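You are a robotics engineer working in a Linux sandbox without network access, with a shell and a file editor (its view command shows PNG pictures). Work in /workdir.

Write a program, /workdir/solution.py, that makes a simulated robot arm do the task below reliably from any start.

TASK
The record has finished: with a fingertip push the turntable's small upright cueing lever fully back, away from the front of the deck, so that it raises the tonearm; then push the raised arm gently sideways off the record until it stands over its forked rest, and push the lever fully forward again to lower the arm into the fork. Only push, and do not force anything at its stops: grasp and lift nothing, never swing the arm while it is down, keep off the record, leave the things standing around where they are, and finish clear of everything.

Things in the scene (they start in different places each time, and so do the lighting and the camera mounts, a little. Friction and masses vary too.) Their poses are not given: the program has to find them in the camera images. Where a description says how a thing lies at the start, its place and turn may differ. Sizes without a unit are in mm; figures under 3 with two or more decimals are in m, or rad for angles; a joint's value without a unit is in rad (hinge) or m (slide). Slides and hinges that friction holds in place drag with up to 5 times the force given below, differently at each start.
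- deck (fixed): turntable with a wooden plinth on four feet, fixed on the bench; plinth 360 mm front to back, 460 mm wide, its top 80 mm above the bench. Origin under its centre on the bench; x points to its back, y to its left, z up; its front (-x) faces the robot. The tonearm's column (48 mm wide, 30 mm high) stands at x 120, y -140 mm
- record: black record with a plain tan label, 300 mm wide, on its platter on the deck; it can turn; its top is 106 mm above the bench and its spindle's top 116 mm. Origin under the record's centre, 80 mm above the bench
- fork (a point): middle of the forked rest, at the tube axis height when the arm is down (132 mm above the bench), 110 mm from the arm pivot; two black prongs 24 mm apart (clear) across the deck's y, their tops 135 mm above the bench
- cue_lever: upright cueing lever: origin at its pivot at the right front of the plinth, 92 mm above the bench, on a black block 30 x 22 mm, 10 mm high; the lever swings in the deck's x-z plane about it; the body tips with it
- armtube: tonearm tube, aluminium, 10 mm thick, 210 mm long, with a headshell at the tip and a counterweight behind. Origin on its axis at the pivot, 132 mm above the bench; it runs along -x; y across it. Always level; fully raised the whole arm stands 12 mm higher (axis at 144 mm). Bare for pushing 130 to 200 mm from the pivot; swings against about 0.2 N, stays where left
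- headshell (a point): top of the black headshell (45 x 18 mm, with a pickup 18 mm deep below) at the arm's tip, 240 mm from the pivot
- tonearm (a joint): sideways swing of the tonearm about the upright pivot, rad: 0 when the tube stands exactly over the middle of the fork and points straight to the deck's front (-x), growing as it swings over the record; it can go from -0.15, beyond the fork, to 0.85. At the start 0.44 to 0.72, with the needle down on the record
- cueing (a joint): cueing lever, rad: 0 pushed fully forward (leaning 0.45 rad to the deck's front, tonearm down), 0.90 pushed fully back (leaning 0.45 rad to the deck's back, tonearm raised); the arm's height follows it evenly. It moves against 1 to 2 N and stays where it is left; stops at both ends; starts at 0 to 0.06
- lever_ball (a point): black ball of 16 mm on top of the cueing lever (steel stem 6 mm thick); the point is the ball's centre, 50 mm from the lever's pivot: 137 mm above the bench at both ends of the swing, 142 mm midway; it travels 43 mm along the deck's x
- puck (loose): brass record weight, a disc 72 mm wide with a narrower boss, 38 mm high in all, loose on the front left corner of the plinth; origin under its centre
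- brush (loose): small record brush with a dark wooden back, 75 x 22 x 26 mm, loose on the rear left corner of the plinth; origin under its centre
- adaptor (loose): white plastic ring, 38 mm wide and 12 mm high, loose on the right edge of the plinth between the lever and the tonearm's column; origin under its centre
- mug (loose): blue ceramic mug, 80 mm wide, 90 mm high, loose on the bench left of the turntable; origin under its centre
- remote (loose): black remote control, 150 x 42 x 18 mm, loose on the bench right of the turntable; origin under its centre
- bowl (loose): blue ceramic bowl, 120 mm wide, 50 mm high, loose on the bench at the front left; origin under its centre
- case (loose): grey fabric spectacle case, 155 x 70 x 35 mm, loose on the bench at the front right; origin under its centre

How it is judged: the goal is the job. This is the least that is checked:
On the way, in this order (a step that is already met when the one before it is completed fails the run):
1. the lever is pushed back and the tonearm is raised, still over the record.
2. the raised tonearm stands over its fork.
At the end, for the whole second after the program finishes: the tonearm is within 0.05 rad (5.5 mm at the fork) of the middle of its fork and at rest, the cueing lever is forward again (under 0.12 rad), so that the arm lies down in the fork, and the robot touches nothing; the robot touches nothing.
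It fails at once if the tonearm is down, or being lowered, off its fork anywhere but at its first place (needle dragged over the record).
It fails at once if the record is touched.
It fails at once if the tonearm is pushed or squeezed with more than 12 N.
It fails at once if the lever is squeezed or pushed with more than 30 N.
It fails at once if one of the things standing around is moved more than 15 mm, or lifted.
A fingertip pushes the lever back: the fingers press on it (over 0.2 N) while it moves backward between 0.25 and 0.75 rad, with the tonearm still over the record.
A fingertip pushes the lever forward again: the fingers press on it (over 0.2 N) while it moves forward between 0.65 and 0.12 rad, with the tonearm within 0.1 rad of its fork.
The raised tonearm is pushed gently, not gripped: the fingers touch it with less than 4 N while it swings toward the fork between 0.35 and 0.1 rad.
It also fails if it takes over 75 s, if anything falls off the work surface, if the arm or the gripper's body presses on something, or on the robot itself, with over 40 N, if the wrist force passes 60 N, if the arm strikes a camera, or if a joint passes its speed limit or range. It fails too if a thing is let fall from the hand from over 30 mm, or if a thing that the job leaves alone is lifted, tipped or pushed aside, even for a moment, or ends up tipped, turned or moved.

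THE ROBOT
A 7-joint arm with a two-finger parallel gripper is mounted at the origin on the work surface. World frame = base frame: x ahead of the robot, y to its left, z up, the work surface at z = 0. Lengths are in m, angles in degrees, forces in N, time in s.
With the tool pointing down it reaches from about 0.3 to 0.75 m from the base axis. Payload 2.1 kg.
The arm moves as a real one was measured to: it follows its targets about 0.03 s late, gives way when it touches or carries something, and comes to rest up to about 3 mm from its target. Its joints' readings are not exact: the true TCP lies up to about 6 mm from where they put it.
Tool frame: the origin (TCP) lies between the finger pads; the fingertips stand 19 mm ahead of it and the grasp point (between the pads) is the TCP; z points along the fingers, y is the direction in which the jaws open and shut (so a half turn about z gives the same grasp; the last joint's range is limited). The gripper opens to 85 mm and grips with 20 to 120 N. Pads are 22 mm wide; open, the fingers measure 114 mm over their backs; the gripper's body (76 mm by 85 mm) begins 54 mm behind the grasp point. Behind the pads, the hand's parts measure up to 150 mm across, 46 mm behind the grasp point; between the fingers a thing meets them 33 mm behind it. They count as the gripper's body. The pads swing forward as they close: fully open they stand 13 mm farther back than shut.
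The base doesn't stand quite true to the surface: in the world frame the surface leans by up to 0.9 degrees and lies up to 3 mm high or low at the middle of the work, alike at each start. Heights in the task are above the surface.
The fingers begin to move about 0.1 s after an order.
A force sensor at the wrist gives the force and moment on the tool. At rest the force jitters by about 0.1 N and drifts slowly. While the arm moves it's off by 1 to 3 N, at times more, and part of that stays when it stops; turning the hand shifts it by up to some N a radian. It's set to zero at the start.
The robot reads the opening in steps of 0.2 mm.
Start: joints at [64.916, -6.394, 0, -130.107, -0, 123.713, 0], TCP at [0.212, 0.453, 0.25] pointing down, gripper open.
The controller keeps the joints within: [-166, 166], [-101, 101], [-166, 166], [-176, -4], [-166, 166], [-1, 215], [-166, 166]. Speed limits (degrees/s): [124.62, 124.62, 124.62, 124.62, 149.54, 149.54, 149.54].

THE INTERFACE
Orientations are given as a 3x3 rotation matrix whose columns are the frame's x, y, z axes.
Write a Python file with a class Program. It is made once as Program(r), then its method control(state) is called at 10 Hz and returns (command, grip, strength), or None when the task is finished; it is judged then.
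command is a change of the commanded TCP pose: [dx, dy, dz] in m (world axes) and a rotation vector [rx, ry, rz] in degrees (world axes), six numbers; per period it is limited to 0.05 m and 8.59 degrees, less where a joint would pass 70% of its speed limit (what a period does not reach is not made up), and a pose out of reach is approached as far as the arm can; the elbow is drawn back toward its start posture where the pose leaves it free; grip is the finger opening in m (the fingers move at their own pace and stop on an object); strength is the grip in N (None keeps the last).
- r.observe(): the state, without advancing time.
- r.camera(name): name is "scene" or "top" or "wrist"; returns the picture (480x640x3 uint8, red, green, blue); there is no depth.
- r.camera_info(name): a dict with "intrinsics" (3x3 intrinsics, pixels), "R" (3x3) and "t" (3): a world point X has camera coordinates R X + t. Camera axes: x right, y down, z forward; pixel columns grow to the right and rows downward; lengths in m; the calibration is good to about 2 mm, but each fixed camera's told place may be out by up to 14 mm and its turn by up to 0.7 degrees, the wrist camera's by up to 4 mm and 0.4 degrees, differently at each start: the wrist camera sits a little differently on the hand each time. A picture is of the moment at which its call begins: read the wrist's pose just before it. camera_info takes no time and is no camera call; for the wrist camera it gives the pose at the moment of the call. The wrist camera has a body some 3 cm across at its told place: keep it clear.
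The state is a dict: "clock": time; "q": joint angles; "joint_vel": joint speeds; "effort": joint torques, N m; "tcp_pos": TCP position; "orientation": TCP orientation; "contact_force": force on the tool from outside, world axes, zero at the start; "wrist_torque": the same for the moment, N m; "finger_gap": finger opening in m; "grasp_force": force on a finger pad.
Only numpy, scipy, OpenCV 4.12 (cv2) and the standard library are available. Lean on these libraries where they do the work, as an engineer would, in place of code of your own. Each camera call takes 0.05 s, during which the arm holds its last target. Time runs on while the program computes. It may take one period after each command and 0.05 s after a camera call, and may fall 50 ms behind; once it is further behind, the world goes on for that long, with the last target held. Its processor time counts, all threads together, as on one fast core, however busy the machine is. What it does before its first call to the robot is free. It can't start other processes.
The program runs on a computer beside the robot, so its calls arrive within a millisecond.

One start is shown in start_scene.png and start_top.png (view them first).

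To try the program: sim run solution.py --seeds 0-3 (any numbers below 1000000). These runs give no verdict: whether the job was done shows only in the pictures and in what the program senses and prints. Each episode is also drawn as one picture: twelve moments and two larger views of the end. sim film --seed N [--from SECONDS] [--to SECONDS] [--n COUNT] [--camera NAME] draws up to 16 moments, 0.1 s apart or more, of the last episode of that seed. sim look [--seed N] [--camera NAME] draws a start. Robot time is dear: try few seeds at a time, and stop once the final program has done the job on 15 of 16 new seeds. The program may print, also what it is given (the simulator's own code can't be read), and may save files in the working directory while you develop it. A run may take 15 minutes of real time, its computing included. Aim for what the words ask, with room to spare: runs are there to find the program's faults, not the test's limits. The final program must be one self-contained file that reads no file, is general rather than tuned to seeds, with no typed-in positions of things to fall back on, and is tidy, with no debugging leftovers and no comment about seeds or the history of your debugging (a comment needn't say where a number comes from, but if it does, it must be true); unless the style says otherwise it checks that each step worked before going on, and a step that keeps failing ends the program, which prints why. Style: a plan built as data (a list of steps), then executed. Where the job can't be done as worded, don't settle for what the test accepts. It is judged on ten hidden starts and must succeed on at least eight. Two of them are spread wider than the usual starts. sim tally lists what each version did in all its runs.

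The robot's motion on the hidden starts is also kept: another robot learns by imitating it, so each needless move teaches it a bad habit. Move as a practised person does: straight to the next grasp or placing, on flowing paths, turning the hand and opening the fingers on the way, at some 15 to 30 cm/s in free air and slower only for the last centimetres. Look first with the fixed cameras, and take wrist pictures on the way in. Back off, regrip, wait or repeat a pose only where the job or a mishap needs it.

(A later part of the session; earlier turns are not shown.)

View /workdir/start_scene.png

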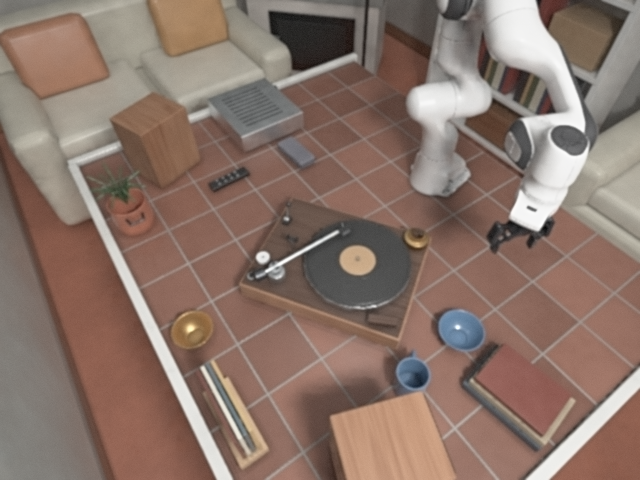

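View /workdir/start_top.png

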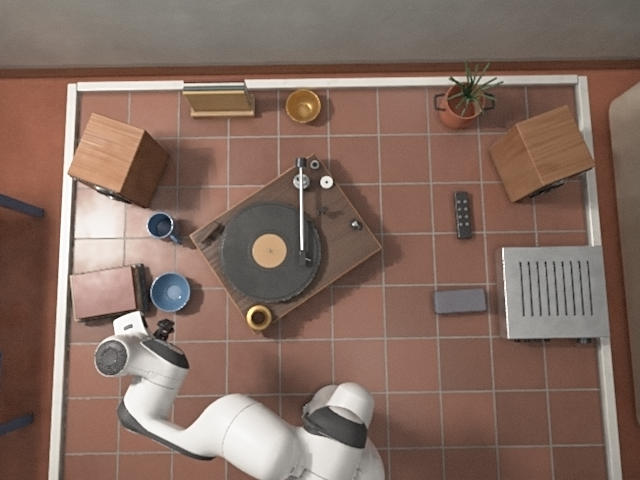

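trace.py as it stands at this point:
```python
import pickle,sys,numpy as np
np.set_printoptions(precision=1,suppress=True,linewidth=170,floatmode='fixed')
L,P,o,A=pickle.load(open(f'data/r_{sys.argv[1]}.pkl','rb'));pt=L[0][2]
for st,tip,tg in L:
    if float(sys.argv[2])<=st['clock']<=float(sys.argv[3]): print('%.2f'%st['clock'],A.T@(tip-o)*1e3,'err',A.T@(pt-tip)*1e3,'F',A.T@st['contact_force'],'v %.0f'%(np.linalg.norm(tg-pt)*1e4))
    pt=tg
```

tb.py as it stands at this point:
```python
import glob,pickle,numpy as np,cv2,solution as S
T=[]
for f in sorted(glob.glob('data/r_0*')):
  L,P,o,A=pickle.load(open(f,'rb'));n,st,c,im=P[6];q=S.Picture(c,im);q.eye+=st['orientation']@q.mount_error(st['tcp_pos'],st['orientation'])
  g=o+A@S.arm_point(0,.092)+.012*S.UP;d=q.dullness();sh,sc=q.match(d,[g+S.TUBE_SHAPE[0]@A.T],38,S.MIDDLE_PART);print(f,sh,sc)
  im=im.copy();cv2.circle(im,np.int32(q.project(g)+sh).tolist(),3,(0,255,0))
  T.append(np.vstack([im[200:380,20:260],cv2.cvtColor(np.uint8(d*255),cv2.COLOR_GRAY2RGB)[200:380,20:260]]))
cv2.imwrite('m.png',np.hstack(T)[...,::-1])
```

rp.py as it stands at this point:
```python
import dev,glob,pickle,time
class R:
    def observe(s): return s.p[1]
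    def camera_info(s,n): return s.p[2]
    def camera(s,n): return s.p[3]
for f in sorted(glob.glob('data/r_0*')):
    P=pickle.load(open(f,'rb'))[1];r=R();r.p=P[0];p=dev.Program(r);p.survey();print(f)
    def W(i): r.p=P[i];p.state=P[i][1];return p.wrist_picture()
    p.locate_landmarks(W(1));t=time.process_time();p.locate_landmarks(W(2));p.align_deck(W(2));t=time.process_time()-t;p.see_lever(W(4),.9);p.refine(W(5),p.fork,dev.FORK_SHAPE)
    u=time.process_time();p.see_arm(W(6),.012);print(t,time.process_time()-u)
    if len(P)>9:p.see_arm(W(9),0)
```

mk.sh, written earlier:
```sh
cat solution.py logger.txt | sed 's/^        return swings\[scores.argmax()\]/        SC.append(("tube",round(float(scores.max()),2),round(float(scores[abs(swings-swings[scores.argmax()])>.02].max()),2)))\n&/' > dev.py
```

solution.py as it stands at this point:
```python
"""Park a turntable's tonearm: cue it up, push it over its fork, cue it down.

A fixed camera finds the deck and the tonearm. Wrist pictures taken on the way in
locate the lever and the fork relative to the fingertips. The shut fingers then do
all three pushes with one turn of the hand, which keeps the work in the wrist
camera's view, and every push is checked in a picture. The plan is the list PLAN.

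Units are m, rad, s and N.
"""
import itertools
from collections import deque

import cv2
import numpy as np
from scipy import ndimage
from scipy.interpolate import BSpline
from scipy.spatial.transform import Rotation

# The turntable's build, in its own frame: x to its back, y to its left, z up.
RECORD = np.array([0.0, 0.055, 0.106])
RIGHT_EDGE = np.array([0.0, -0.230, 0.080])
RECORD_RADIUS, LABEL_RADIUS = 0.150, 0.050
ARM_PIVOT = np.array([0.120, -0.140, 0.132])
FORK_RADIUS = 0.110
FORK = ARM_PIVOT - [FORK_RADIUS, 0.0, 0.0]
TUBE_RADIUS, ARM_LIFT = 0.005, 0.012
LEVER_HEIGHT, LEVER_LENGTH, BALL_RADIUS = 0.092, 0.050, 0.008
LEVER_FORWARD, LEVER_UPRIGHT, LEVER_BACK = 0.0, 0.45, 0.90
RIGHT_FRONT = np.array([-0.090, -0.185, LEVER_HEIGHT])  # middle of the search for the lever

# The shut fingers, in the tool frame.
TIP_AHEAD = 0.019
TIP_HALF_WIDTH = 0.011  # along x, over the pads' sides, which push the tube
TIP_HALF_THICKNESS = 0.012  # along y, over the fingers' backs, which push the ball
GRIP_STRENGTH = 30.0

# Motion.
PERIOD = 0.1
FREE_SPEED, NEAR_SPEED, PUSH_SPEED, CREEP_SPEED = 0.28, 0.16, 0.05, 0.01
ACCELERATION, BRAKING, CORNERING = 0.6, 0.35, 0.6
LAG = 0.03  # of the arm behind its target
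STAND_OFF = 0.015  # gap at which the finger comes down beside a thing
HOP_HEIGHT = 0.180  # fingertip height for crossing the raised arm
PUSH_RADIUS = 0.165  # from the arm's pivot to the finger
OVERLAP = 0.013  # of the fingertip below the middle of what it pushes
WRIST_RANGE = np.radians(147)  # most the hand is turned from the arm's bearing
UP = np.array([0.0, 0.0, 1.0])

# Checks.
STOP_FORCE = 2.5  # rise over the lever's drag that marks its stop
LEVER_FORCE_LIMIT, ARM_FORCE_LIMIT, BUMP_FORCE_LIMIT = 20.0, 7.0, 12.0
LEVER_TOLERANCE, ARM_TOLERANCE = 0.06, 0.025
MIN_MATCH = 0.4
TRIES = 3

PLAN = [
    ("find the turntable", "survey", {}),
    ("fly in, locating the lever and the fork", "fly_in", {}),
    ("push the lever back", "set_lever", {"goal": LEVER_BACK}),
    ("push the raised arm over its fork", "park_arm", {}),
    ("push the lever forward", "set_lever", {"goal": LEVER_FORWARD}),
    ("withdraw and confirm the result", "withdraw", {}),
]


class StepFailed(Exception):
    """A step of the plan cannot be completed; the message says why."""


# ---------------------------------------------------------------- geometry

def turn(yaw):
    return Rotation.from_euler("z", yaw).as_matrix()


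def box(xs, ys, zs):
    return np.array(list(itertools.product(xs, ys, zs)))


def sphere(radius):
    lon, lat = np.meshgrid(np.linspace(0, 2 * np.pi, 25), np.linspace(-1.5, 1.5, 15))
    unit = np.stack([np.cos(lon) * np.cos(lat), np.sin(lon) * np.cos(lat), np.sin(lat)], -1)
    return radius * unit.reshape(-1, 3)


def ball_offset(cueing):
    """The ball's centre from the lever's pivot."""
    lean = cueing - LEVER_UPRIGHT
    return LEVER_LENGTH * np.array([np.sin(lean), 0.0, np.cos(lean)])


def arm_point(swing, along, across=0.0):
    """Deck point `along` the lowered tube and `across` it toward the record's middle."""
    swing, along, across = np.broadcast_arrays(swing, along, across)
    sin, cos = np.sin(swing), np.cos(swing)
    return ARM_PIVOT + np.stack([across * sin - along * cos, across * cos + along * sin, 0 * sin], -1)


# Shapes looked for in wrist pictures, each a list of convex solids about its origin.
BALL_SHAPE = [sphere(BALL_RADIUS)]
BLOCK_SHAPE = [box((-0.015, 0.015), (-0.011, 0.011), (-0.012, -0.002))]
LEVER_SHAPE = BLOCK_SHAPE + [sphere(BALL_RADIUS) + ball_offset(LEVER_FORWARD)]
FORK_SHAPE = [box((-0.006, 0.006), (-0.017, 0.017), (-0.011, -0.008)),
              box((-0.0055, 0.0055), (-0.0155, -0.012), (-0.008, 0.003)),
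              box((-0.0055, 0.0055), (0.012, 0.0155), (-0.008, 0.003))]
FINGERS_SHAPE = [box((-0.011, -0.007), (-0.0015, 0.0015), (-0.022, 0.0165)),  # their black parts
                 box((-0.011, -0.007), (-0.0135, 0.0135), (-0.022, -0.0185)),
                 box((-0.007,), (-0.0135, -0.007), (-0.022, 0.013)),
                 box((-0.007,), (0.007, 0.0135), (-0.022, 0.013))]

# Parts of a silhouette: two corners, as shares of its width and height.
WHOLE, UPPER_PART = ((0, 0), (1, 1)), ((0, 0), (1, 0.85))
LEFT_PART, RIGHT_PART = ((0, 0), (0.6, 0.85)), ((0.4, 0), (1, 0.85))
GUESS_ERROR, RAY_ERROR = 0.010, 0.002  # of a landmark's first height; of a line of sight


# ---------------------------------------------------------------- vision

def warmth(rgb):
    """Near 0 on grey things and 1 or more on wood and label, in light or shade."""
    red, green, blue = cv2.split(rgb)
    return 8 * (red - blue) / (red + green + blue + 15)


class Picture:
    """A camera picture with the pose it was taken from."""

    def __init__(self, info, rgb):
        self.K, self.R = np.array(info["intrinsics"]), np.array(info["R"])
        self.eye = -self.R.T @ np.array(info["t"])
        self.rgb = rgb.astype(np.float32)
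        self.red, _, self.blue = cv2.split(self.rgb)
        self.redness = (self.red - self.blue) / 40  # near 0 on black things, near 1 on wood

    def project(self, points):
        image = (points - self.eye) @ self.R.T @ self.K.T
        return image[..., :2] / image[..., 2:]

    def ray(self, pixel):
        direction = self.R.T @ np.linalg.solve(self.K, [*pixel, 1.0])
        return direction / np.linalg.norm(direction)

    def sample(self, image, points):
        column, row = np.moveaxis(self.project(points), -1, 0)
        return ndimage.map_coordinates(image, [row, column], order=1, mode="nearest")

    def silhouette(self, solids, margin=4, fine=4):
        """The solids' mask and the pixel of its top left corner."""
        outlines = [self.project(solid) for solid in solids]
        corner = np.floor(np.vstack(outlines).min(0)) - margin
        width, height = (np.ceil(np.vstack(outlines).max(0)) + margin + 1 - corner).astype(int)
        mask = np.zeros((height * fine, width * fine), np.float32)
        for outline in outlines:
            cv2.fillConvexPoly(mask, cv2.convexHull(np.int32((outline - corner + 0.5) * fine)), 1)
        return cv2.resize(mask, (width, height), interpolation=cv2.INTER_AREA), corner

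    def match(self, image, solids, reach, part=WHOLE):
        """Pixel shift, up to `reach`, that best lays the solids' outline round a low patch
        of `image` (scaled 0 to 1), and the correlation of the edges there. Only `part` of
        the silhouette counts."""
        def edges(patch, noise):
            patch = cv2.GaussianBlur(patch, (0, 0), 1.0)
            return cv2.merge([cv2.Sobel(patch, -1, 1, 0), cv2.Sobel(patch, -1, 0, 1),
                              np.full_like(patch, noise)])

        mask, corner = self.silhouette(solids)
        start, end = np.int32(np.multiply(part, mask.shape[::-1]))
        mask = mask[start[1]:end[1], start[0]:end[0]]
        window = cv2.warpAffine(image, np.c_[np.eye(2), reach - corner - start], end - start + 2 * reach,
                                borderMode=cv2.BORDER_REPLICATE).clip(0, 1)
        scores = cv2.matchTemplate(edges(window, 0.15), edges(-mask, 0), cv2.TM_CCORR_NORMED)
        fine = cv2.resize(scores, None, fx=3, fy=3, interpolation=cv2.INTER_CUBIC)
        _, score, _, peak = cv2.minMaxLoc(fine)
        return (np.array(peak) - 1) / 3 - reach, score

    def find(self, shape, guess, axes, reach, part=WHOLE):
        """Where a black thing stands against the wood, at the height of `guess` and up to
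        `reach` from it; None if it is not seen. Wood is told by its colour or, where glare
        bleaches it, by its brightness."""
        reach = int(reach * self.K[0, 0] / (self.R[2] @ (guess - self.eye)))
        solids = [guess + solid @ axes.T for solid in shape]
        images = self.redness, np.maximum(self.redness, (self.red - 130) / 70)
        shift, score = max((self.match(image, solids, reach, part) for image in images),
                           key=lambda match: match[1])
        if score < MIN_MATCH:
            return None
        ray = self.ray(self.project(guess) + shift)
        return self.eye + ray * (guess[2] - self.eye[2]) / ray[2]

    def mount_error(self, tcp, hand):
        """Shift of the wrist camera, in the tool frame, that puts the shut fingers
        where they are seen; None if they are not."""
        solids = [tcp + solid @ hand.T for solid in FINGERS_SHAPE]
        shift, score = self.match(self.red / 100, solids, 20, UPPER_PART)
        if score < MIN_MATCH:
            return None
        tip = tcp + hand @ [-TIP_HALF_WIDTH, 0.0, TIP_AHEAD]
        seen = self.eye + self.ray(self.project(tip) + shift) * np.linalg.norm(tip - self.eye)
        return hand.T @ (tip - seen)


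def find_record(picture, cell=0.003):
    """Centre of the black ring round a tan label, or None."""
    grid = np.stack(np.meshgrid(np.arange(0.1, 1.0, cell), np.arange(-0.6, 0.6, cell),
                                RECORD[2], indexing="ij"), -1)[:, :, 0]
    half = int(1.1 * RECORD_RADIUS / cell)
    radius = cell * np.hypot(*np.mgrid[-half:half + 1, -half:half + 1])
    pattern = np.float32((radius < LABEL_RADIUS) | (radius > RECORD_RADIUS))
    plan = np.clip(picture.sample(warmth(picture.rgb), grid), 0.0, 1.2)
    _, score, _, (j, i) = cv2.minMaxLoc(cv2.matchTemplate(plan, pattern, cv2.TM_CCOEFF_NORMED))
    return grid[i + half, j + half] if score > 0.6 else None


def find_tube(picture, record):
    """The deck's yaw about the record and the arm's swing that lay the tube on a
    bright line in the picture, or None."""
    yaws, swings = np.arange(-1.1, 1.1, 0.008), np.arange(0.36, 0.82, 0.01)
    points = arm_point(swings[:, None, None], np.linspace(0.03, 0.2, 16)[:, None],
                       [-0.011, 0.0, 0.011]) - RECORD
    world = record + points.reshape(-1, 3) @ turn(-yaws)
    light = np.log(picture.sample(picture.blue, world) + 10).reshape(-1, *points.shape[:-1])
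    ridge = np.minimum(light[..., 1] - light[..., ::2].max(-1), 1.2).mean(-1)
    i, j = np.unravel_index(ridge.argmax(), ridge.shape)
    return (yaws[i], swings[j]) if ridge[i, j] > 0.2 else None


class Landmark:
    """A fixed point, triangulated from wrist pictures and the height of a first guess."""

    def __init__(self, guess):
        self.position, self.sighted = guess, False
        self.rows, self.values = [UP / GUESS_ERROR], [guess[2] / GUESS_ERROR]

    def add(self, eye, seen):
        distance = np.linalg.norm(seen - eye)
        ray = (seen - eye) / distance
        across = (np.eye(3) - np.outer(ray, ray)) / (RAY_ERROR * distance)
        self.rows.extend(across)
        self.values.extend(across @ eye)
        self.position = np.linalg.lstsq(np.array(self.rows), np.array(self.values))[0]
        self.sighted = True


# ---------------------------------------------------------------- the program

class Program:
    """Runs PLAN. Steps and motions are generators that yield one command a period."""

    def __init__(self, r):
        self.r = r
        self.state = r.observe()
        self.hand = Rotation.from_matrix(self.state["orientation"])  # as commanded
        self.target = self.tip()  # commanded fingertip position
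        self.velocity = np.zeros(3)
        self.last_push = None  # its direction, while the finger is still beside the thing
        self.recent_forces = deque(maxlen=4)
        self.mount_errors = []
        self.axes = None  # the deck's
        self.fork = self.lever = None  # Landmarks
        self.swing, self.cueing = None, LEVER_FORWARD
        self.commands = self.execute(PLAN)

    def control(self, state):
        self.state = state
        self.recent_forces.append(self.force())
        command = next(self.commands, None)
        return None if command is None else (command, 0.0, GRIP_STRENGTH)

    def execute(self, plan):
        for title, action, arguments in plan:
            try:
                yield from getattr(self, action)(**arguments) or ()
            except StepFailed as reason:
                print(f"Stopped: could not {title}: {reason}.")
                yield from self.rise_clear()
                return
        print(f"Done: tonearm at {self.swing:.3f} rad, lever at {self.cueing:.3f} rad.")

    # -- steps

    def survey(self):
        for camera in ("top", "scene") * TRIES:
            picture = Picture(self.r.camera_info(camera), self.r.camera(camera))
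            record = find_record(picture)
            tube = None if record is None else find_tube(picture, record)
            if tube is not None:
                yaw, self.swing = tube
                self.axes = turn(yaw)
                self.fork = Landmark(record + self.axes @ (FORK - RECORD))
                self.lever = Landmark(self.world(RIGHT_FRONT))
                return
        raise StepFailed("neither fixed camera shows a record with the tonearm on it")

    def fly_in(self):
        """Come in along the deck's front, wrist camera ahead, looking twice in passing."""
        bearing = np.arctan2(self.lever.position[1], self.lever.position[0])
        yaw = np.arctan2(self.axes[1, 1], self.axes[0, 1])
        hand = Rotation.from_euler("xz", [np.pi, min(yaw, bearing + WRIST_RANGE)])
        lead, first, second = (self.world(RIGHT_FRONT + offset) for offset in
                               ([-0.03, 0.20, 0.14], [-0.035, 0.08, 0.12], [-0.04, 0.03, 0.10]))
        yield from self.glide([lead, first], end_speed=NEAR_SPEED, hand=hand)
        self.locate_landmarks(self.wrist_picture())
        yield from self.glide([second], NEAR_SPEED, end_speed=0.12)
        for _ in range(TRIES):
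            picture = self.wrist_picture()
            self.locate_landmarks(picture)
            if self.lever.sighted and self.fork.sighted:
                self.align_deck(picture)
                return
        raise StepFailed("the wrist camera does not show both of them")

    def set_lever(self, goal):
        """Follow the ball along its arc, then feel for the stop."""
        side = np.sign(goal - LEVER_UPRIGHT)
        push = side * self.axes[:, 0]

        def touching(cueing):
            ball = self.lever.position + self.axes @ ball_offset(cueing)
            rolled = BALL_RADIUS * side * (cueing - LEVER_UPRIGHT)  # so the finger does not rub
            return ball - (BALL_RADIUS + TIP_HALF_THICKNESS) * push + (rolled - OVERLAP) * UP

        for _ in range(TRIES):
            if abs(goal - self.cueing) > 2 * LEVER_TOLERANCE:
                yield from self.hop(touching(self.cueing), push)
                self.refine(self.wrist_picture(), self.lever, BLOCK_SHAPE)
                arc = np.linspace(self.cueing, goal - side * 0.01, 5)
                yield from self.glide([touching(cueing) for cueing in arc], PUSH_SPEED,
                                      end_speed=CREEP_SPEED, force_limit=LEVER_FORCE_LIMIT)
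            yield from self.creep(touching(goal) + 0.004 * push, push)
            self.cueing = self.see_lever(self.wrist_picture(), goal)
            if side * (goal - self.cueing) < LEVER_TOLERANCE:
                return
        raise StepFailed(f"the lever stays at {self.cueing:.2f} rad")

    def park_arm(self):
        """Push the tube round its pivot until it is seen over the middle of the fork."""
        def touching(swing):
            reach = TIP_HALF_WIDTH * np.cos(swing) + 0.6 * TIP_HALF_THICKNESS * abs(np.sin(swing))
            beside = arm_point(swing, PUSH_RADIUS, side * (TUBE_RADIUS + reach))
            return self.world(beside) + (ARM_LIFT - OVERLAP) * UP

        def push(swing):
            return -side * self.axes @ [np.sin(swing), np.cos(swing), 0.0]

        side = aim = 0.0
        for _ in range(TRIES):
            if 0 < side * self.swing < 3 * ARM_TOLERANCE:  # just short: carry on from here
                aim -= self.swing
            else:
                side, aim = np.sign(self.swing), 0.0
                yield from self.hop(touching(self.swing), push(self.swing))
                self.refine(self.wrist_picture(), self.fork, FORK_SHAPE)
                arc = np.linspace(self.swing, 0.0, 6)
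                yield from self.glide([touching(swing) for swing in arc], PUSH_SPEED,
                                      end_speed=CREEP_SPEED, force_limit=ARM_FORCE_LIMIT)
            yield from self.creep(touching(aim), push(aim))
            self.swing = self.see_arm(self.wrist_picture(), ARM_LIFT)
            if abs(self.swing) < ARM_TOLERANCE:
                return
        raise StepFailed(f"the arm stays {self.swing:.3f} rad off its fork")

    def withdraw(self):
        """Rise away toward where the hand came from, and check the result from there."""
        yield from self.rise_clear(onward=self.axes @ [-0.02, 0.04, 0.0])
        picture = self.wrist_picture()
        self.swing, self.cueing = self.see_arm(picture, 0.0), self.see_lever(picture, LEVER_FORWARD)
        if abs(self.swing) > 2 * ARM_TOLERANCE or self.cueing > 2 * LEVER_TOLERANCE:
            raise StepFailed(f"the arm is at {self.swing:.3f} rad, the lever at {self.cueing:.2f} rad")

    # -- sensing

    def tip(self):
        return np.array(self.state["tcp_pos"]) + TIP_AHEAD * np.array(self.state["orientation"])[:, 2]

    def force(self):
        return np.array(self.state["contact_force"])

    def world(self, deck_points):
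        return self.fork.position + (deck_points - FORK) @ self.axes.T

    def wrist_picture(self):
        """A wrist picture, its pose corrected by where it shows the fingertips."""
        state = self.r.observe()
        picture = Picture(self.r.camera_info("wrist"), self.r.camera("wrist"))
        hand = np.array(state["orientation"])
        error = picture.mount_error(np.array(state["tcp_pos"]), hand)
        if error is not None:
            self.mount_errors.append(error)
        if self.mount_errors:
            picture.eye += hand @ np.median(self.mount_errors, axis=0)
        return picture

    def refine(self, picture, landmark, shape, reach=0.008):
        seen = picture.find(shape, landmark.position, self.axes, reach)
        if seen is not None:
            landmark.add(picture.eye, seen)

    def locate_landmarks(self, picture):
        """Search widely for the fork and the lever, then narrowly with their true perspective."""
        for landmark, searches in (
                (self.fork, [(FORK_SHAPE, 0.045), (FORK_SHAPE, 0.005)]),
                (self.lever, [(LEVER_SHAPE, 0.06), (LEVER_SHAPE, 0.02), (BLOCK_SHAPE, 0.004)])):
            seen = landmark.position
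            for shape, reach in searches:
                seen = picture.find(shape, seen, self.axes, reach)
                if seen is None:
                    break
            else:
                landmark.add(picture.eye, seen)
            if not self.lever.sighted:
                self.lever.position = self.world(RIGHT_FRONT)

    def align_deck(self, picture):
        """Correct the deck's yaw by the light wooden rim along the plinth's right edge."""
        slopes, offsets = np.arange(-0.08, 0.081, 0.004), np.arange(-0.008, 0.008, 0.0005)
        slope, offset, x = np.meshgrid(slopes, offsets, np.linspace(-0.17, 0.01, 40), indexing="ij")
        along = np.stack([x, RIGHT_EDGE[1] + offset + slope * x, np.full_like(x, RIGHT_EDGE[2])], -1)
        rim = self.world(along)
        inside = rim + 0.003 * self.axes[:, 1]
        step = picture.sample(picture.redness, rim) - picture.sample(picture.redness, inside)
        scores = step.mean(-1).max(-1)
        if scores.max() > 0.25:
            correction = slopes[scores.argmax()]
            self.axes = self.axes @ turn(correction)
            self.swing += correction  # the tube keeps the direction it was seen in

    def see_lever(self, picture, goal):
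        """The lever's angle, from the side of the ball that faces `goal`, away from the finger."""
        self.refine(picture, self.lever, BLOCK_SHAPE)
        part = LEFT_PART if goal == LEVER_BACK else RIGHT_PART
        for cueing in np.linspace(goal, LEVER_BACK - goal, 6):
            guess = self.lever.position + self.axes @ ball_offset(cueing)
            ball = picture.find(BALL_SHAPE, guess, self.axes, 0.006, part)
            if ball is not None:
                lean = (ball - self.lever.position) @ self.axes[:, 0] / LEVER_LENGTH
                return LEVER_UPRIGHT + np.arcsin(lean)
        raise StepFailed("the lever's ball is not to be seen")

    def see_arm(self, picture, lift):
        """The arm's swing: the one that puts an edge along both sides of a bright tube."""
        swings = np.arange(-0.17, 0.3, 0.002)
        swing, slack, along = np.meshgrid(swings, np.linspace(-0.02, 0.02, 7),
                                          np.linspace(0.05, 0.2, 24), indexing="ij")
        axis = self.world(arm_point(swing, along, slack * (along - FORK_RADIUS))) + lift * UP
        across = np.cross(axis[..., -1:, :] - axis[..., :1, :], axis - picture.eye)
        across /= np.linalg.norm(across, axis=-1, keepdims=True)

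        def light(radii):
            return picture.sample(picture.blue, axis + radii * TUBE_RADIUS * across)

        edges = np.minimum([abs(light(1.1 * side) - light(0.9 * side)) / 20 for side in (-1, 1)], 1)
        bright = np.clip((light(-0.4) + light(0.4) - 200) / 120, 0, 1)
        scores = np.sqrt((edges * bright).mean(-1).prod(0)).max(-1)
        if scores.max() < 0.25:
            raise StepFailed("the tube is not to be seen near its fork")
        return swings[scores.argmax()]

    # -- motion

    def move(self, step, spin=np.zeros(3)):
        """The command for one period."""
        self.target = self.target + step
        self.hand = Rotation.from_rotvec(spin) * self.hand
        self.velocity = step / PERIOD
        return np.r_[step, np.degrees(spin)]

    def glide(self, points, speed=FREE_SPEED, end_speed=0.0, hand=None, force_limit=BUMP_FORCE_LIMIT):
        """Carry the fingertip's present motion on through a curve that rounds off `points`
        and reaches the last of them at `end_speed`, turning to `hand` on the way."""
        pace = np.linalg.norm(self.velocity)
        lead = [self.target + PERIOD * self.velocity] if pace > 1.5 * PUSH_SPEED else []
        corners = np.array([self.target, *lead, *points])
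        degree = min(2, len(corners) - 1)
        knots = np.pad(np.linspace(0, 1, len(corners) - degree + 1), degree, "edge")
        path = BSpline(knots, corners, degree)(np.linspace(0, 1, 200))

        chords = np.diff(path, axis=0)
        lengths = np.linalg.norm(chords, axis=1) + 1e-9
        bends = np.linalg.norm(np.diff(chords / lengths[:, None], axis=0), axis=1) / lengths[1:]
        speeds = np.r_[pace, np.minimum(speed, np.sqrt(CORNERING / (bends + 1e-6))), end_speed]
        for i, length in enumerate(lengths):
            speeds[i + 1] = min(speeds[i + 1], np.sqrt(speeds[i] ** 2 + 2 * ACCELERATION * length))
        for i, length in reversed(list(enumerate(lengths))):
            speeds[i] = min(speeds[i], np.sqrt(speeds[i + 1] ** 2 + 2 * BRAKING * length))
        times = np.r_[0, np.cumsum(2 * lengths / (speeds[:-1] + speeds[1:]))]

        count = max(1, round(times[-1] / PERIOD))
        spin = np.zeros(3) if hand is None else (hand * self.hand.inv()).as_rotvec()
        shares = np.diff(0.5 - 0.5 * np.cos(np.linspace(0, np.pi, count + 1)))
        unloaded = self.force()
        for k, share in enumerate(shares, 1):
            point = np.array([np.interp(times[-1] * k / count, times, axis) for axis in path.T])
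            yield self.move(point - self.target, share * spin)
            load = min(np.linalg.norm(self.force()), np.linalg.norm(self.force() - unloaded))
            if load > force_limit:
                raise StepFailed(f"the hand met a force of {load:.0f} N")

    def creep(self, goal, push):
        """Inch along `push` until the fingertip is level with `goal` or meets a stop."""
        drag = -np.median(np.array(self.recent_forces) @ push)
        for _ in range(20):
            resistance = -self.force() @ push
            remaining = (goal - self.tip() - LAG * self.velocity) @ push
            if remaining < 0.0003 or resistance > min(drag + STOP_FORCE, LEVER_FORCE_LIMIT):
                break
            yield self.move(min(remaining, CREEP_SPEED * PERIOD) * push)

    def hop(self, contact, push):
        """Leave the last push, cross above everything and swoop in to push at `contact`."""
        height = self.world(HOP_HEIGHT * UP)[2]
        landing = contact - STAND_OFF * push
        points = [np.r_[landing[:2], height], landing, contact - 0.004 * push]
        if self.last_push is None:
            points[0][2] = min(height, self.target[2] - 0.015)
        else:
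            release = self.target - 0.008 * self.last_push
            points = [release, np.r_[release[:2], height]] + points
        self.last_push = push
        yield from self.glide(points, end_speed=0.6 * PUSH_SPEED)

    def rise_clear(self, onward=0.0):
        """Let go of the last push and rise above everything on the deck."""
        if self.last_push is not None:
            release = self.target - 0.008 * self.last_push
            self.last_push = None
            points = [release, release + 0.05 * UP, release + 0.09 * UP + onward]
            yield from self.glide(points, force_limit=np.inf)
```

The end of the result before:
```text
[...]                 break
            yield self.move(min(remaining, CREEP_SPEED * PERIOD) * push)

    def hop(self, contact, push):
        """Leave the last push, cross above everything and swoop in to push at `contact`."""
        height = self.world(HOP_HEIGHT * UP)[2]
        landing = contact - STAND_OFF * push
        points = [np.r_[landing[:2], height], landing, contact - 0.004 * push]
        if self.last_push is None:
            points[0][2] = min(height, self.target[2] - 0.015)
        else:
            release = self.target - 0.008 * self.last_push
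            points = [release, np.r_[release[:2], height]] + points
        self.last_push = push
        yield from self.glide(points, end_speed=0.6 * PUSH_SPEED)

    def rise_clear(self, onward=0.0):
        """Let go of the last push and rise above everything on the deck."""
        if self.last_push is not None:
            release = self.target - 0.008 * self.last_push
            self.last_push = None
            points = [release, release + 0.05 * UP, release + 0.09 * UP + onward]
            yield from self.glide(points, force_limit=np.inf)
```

```bash
cd /workdir; python3 trace.py 0.04027 2.9 7.1;python3 trace.py 0.04027 11.5 15 | awk 'NR%2'; cat > tb.py <<'E'
import glob,pickle,numpy as np,cv2,solution as S
for f in sorted(glob.glob('data/r_0*')):
 L,P,o,A=pickle.load(open(f,'rb'))
 for i,lift in (((8,.012),) if '4027' in f else ((6,.012),(9,0))):
  n,st,c,im=P[i];q=S.Picture(c,im);q.eye+=st['orientation']@q.mount_error(st['tcp_pos'],st['orientation'])
  sw=np.arange(-.17,.3,.002);s,k,a=np.meshgrid(sw,np.linspace(-.03,.03,9),np.linspace(.05,.2,24),indexing='ij')
  ax=o+S.arm_point(s,a,k*(a-.11))@A.T+lift*S.UP;ac=np.cross(ax[...,-1:,:]-ax[...,:1,:],ax-q.eye);ac/=np.linalg.norm(ac,axis=-1,keepdims=True)
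  l=lambda r,im=q.blue:q.sample(im,ax+r*.005*ac)
  b=np.clip((l(-.4)+l(.4)-200)/120,0,1); g=np.clip(1.3-1.5*np.maximum(l(-.55,q.redness),l(.55,q.redness)),0,1)
  b2=np.clip((np.minimum(l(-.5),l(.5))-80)/50,0,1)
  out=[]
  for t,w in((20,b),(30,b),(20,b*g),(30,b*g),(25,b2*g)):
    e=np.minimum([abs(l(1.1*d)-l(.9*d))/t for d in(-1,1)],1);sc=np.sqrt((e*w).mean(-1).prod(0)).max(-1);m=sw[sc.argmax()]
    out.append('%6.3f %.2f %.2f |'%(m,sc.max(),sc[abs(sw-m)>.02].max()))
  print(f[7:14],*out)
E
python3 tb.py
```

```text
2.90 [-146.0 -149.0  190.6] err [ 0.7 -3.5 -1.2] F [ 0.3 -0.2  0.5] v 156
3.05 [-144.8 -159.0  186.2] err [ 0.6 -7.9 -2.6] F [0.4 2.1 1.8] v 166
3.15 [-143.6 -175.1  182.5] err [ 3.5 -7.3 -3.4] F [-1.6  0.9  1.6] v 129
3.25 [-139.9 -191.0  175.6] err [ 3.3 -2.3 -2.3] F [ 0.5 -1.1  0.9] v 122
3.35 [-134.5 -197.4  166.5] err [-0.1 -2.1 -3.5] F [ 1.5 -0.5  1.0] v 152
3.45 [-133.5 -199.6  154.1] err [-0.5 -1.6 -6.2] F [-0.2 -0.2  0.7] v 125
3.55 [-134.2 -200.5  139.4] err [ 1.9 -0.6 -3.9] F [-0.9 -1.1  0.5] v 86
3.65 [-130.6 -200.1  128.9] err [ 2.9 -1.1 -0.7] F [-1.2  0.1 -1.0] v 49
3.75 [-124.2 -199.2  125.4] err [ 1.1 -1.9  1.4] F [-0.1  0.4 -1.5] v 50
3.90 [-119.7 -200.7  127.1] err [ 1.6 -0.5 -1.6] F [-1.3 -0.2  0.5] v 51
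4.00 [-117.3 -200.7  127.4] err [ 4.0 -0.5 -0.4] F [-5.5  0.4  4.1] v 51
4.10 [-112.1 -200.6  129.9] err [ 3.4 -0.6 -0.8] F [-4.9  0.1  2.4] v 51
4.20 [-105.8 -200.5  132.2] err [ 1.9 -0.7 -1.4] F [-3.3  0.1  2.4] v 51
4.30 [-100.8 -200.3  132.8] err [ 1.9 -0.9 -0.8] F [-2.8  0.2  2.1] v 51
4.40 [ -95.9 -200.3  133.4] err [ 2.0 -0.9 -0.7] F [-2.8  0.9  2.3] v 51
4.50 [ -90.8 -200.3  133.8] err [ 2.0 -1.0 -0.6] F [-2.3 -1.1  1.5] v 28
4.60 [ -86.6 -200.3  133.7] err [ 0.6 -1.0 -0.3] F [-1.4 -0.2  0.6] v 0
4.70 [ -85.3 -200.4  133.5] err [-0.7 -0.9 -0.2] F [-1.5  0.4  1.4] v 28
4.85 [ -86.3 -201.1  133.3] err [-2.4 -0.1  0.9] F [-0.1 -0.1 -0.4] v 77
4.95 [ -88.9 -202.0  136.2] err [-3.6  0.8  4.8] F [ 1.0  0.3 -1.3] v 132
5.05 [ -92.3 -202.3  147.3] err [-1.7  1.1  6.7] F [ 0.2 -0.1 -1.4] v 121
5.15 [ -93.3 -201.2  163.6] err [-0.8 -0.1  2.5] F [-1.0  0.5  0.1] v 87
5.25 [ -93.1 -200.4  174.9] err [-1.4 -0.9 -0.1] F [-0.2  0.3  0.7] v 53
5.35 [ -93.7 -200.7  179.1] err [-1.6 -0.6  0.9] F [-0.4 -0.2 -0.5] v 18
5.45 [ -94.9 -201.3  180.6] err [-1.8 -0.1  0.5] F [ 0.2 -0.4 -0.0] v 55
5.55 [ -96.7 -201.0  179.4] err [-1.2 -0.5 -3.6] F [ 0.2 -0.2  0.1] v 113
5.65 [ -98.6 -199.9  171.6] err [ 0.2 -1.6 -7.1] F [-0.3 -0.4  0.9] v 144
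5.75 [ -99.2 -200.2  156.3] err [ 0.9 -1.3 -6.1] F [-0.2 -0.6  0.1] v 113
5.85 [ -97.8 -200.6  140.5] err [ 1.5 -1.0 -1.5] F [-1.1  0.0 -1.1] v 78
5.95 [ -94.0 -200.6  132.1] err [ 2.1 -0.9  0.4] F [-0.0  0.1 -0.7] v 46
6.05 [ -89.0 -200.2  130.6] err [ 1.5 -1.3  0.7] F [-0.6 -0.1 -0.2] v 51
6.20 [ -85.0 -200.7  131.4] err [ 2.4 -0.9 -1.3] F [-2.9 -0.1  1.2] v 51
6.30 [ -81.0 -200.8  130.6] err [ 3.5 -0.8 -1.3] F [-3.0  0.0  1.0] v 29
6.40 [ -75.8 -200.8  129.2] err [ 1.2 -0.8 -0.6] F [-5.3  0.3  4.3] v 10
6.50 [ -76.2 -201.0  129.5] err [ 2.6 -0.6 -0.9] F [-3.3  1.1  1.3] v 10
6.60 [ -76.0 -200.8  129.4] err [ 3.4 -0.8 -0.9] F [-5.2  0.6  2.1] v 10
6.70 [ -75.8 -200.8  129.4] err [ 4.2 -0.8 -0.8] F [-6.9  0.7  2.6] v 36
6.85 [ -76.1 -201.0  129.5] err [ 1.1 -0.6  0.6] F [-4.4  1.5  1.5] v 88
6.95 [ -76.5 -201.5  132.2] err [-1.9 -0.1  5.9] F [-0.7  0.2 -2.1] v 122
7.05 [ -77.3 -202.4  143.9] err [-2.3  0.8  6.3] F [-0.0  0.1 -1.5] v 93
11.55 [ -39.9 -133.4  177.7] err [-1.3 -4.6 -1.2] F [-0.1  1.1  0.8] v 127
11.75 [ -42.7 -158.9  180.2] err [ 0.1 -5.1 -1.4] F [0.9 0.4 0.4] v 107
11.95 [ -44.5 -176.9  167.4] err [ 1.2 -1.4 -3.6] F [-0.7  0.1 -0.2] v 139
12.15 [ -43.7 -177.6  141.2] err [ 0.3  0.5 -2.5] F [-0.4 -0.4 -0.8] v 79
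12.35 [ -43.2 -169.7  129.4] err [-0.7  1.5  1.6] F [-0.6 -0.0 -0.8] v 47
12.60 [ -43.7 -162.6  131.1] err [-0.7  1.6 -0.1] F [-0.2 -0.9 -0.7] v 0
12.85 [ -43.8 -161.4  131.4] err [-0.5 -2.5  0.6] F [-0.3  0.5 -0.3] v 88
13.05 [ -42.1 -169.3  146.8] err [-1.9  0.4  8.2] F [ 0.5 -0.1 -1.9] v 139
13.25 [ -41.7 -171.7  178.8] err [-0.9 -3.9 -1.5] F [-0.8  1.2  1.7] v 93
13.45 [ -39.6 -189.1  179.1] err [ 0.8 -3.5 -2.2] F [-0.4  0.3  1.0] v 107
13.65 [ -37.8 -198.2  158.4] err [ 0.4 -0.6 -6.2] F [-0.0 -0.7  0.7] v 125
13.85 [ -35.3 -196.4  138.1] err [-3.2  3.7 -5.7] F [ 1.6 -1.5  3.4] v 49
14.10 [ -39.9 -184.3  129.2] err [-0.2  1.2  1.8] F [-0.6  0.0 -1.3] v 50
14.30 [ -41.2 -174.8  131.8] err [-1.2  1.4 -0.8] F [-0.6  0.2  0.1] v 50
14.50 [ -43.1 -165.0  130.7] err [-1.0  1.3  0.3] F [-0.1  0.0 -0.3] v 49
14.70 [ -43.9 -156.8  131.4] err [-1.1  0.8 -0.4] F [ 0.3 -1.1 -0.3] v 49
14.95 [ -42.5 -161.4  137.4] err [-1.3 -1.8  5.6] F [ 0.2 -0.1 -1.5] v 160
0.00466  0.008 0.81 0.51 |  0.008 0.74 0.39 |  0.008 0.75 0.38 |  0.008 0.68 0.29 |  0.008 0.70 0.24 |
0.00466  0.004 0.77 0.47 |  0.004 0.67 0.40 |  0.004 0.77 0.37 |  0.004 0.66 0.31 |  0.004 0.67 0.27 |
0.03459  0.004 0.98 0.48 |  0.002 0.94 0.44 |  0.006 0.67 0.37 |  0.006 0.62 0.31 |  0.006 0.65 0.29 |
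0.03459 -0.004 0.95 0.58 | -0.004 0.91 0.50 |  0.000 0.83 0.42 | -0.004 0.78 0.38 | -0.002 0.81 0.35 |
0.04027 -0.048 0.87 0.65 | -0.048 0.77 0.52 | -0.042 0.66 0.42 | -0.046 0.56 0.37 | -0.046 0.61 0.36 |
0.04111 -0.002 0.94 0.50 | -0.004 0.90 0.40 | -0.002 0.84 0.37 | -0.002 0.80 0.28 | -0.002 0.82 0.31 |
0.04111 -0.012 0.93 0.67 | -0.012 0.85 0.57 | -0.010 0.91 0.50 | -0.012 0.84 0.48 | -0.010 0.87 0.43 |
0.04692  0.002 0.83 0.48 |  0.002 0.76 0.42 |  0.018 0.47 0.34 |  0.018 0.40 0.29 |  0.004 0.37 0.30 |
0.04692  0.008 0.80 0.54 |  0.008 0.68 0.47 |  0.020 0.62 0.37 |  0.012 0.51 0.40 |  0.012 0.55 0.31 |
0.05345  0.016 0.78 0.48 |  0.016 0.70 0.40 |  0.016 0.71 0.41 |  0.016 0.64 0.35 |  0.016 0.60 0.27 |
0.05345  0.010 0.73 0.47 |  0.008 0.65 0.42 |  0.010 0.73 0.42 |  0.010 0.64 0.35 |  0.010 0.66 0.20 |
0.05644  0.012 0.87 0.51 |  0.012 0.80 0.42 |  0.014 0.69 0.35 |  0.014 0.62 0.28 |  0.014 0.65 0.28 |
0.05644  0.004 0.86 0.53 |  0.002 0.75 0.46 |  0.006 0.79 0.38 |  0.004 0.69 0.33 |  0.006 0.73 0.24 |
0.06450 -0.004 0.89 0.64 | -0.004 0.85 0.54 | -0.002 0.84 0.53 | -0.002 0.80 0.45 | -0.002 0.82 0.49 |
0.06450 -0.002 0.83 0.58 | -0.004 0.73 0.53 | -0.002 0.83 0.50 | -0.004 0.72 0.46 | -0.002 0.77 0.46 |
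```

```bash
cd /workdir; python3 - <<'E'
s=open('solution.py').read()
def rep(a,b):
    global s
    assert a in s,a
    s=s.replace(a,b)
def sub(a,b,new):
    global s
    i=s.index(a);j=s.index(b,i);s=s[:i]+new+s[j:]
sub("        def touching(swing)","            self.swing = self.see_arm(self.wrist",'''        push, aim = -self.axes[:, 1], 0.0
        for _ in range(TRIES):
            if 0 < self.swing < NEAR_FORK:  # just short: carry on from here
                aim -= self.swing
            else:
                if self.swing < 0:  # too far: bring it back, as the hand hides it from that side
                    aim -= self.swing / 2
                    yield from self.sweep(aim + NEAR_FORK, PUSH_BACK_RADIUS)
                yield from self.sweep(aim, PUSH_RADIUS)
            yield from self.creep(self.beside_tube(aim, PUSH_RADIUS, 1), push)
''')
rep("    def hop(self",'''    def beside_tube(self, swing, radius, side):
        """Fingertip position that touches the raised tube; side 1 is the record's side."""
        reach = TIP_HALF_WIDTH * np.cos(swing) + PAD_THICKNESS * abs(np.sin(swing))
        beside = arm_point(swing, radius, side * (TUBE_RADIUS + reach))
        return self.world(beside) + (ARM_LIFT - OVERLAP) * UP

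    def sweep(self, goal, radius):
        """Come down beside the raised tube and follow its arc to the swing `goal`."""
        side = np.sign(self.swing - goal)
        push = -side * self.axes @ [np.sin(self.swing), np.cos(self.swing), 0.0]
        yield from self.hop(self.beside_tube(self.swing, radius, side), push)
        if self.swing > 3 * NEAR_FORK:  # the tube does not hide the fork yet
            self.refine(self.wrist_picture(), self.fork, FORK_SHAPE)
        arc = [self.beside_tube(swing, radius, side) for swing in np.linspace(self.swing, goal, 6)]
        yield from self.glide(arc, PUSH_SPEED, end_speed=CREEP_SPEED, force_limit=ARM_FORCE_LIMIT)
        self.swing = goal

    def hop(self''')
rep("GRIP_STRENGTH = ","PAD_THICKNESS = 0.007\nGRIP_STRENGTH = ")
rep("OVERLAP = 0.013","PUSH_BACK_RADIUS = 0.142  # the same beyond the fork, where the lever's ball is near\nNEAR_FORK = 0.08  # swing from which the arm is inched home\nOVERLAP = 0.013")
rep("side)) / 20 for","side)) / 28 for")
rep("np.clip((light(-0.4) + light(0.4) - 200) / 120, 0, 1)","np.clip((np.minimum(light(-0.5), light(0.5)) - 80) / 50, 0, 1)")
rep("scores.max() < 0.25:\n            raise","scores.max() < 0.33:\n            raise")
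rep("    def rise_clear(self, onward=0.0):","    def rise_clear(self, onward=0.0):")
open('solution.py','w').write(s)
E
sh mk.sh; rm data/r_0.04027.pkl; python3 rp.py | grep arm | sed 's/\[.*(/(/'; sed -n '/^WRIST_RANGE=/,$p' inject.py | grep -v 'N\[0\]==4' | sed 's/radians(129)/radians(147)/; s/if N\[0\]==1: .*/if N[0]==4: points=points[:4]; N[1]=1/; s/N\[0\]==3/N[0]==2/' > tail.txt; cat dev.py tail.txt > inject.py; sim run inject.py --seeds 30 | tee out.txt | cut -c1-200
```

```text
8.50 arm 0.008 (was 0.52) ('tube', 0.74, 0.3)]
12.15 arm 0.002 (was 0.52) ('tube', 0.65, 0.31)]
8.90 arm 0.004 (was 0.50) ('tube', 0.94, 0.38)]
12.65 arm 0.000 (was 0.50) ('tube', 0.91, 0.37)]
9.45 arm 0.002 (was 0.64) ('tube', 0.93, 0.35)]
13.20 arm 0.000 (was 0.64) ('tube', 0.85, 0.29)]
9.28 arm 0.012 (was 0.72) ('tube', 0.75, 0.29)]
12.93 arm 0.010 (was 0.72) ('tube', 0.65, 0.34)]
8.85 arm 0.024 (was 0.49) ('tube', 0.68, 0.26)]
12.50 arm 0.016 (was 0.49) ('tube', 0.62, 0.24)]
8.10 arm 0.012 (was 0.47) ('tube', 0.8, 0.3)]
11.65 arm 0.004 (was 0.47) ('tube', 0.77, 0.27)]
8.60 arm 0.012 (was 0.56) ('tube', 0.87, 0.44)]
12.25 arm 0.002 (was 0.56) ('tube', 0.73, 0.39)]
seed 30: ran (17.25 s)
  peaks (forces smoothed over 0.04 s; joint_speed as a share of its limit): {'wrist_N': 5.11, 'joint_speed': 0.47}
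  printed:
    2.45 lm [ 0.4833  0.0857 -0.    ] [ -77.8 -200.9   92. ] [array([-0.002 , -0.0011,  0.0009])] [0.66, 0.71, 0.38, 0.7, 0.37, 0.69, 0.45, 0.68, 0.45, 0.73, 0.49]
    2.90 lm [0.481  0.0835 0.004 ] [ -76.9 -199.4   95.6] [array([-0.0021, -0.0011,  0.001 ])] [0.68, 0.67, 0.39, 0.67, 0.39, 0.7, 0.42, 0.72, 0.42, 0.67, 0.38]
    2.90 dyaw -0.016 []
    5.10 lever 0.899 [-20.3   0.3  -6.8] [-5.   0.2  2.5] [0.68, 0.56, 0.39, 0.58, 0.53, 0.4, 0.79, 0.55]
    9.40 arm -0.044 (was 0.00) [ -44.3 -133.4  131.4] [0.54, 0.69, 0.69, 0.58, ('tube', 0.74, 0.45)]
    12.95 arm 0.074 (was 0.02) [ -43.1 -113.9  131.2] [0.57, ('tube', 0.81, 0.45)]
    15.00 arm -0.038 (was 0.07) [ -43.6 -132.4  131.5] [0.58, ('tube', 0.76, 0.43)]
    Stopped: could not push the raised arm over its fork: the arm stays -0.038 rad off its fork.
    log 0.04027 yaw 0.63
seed 30 drawn, picture: /workdir/pics/film_21_30.png
1 run
```

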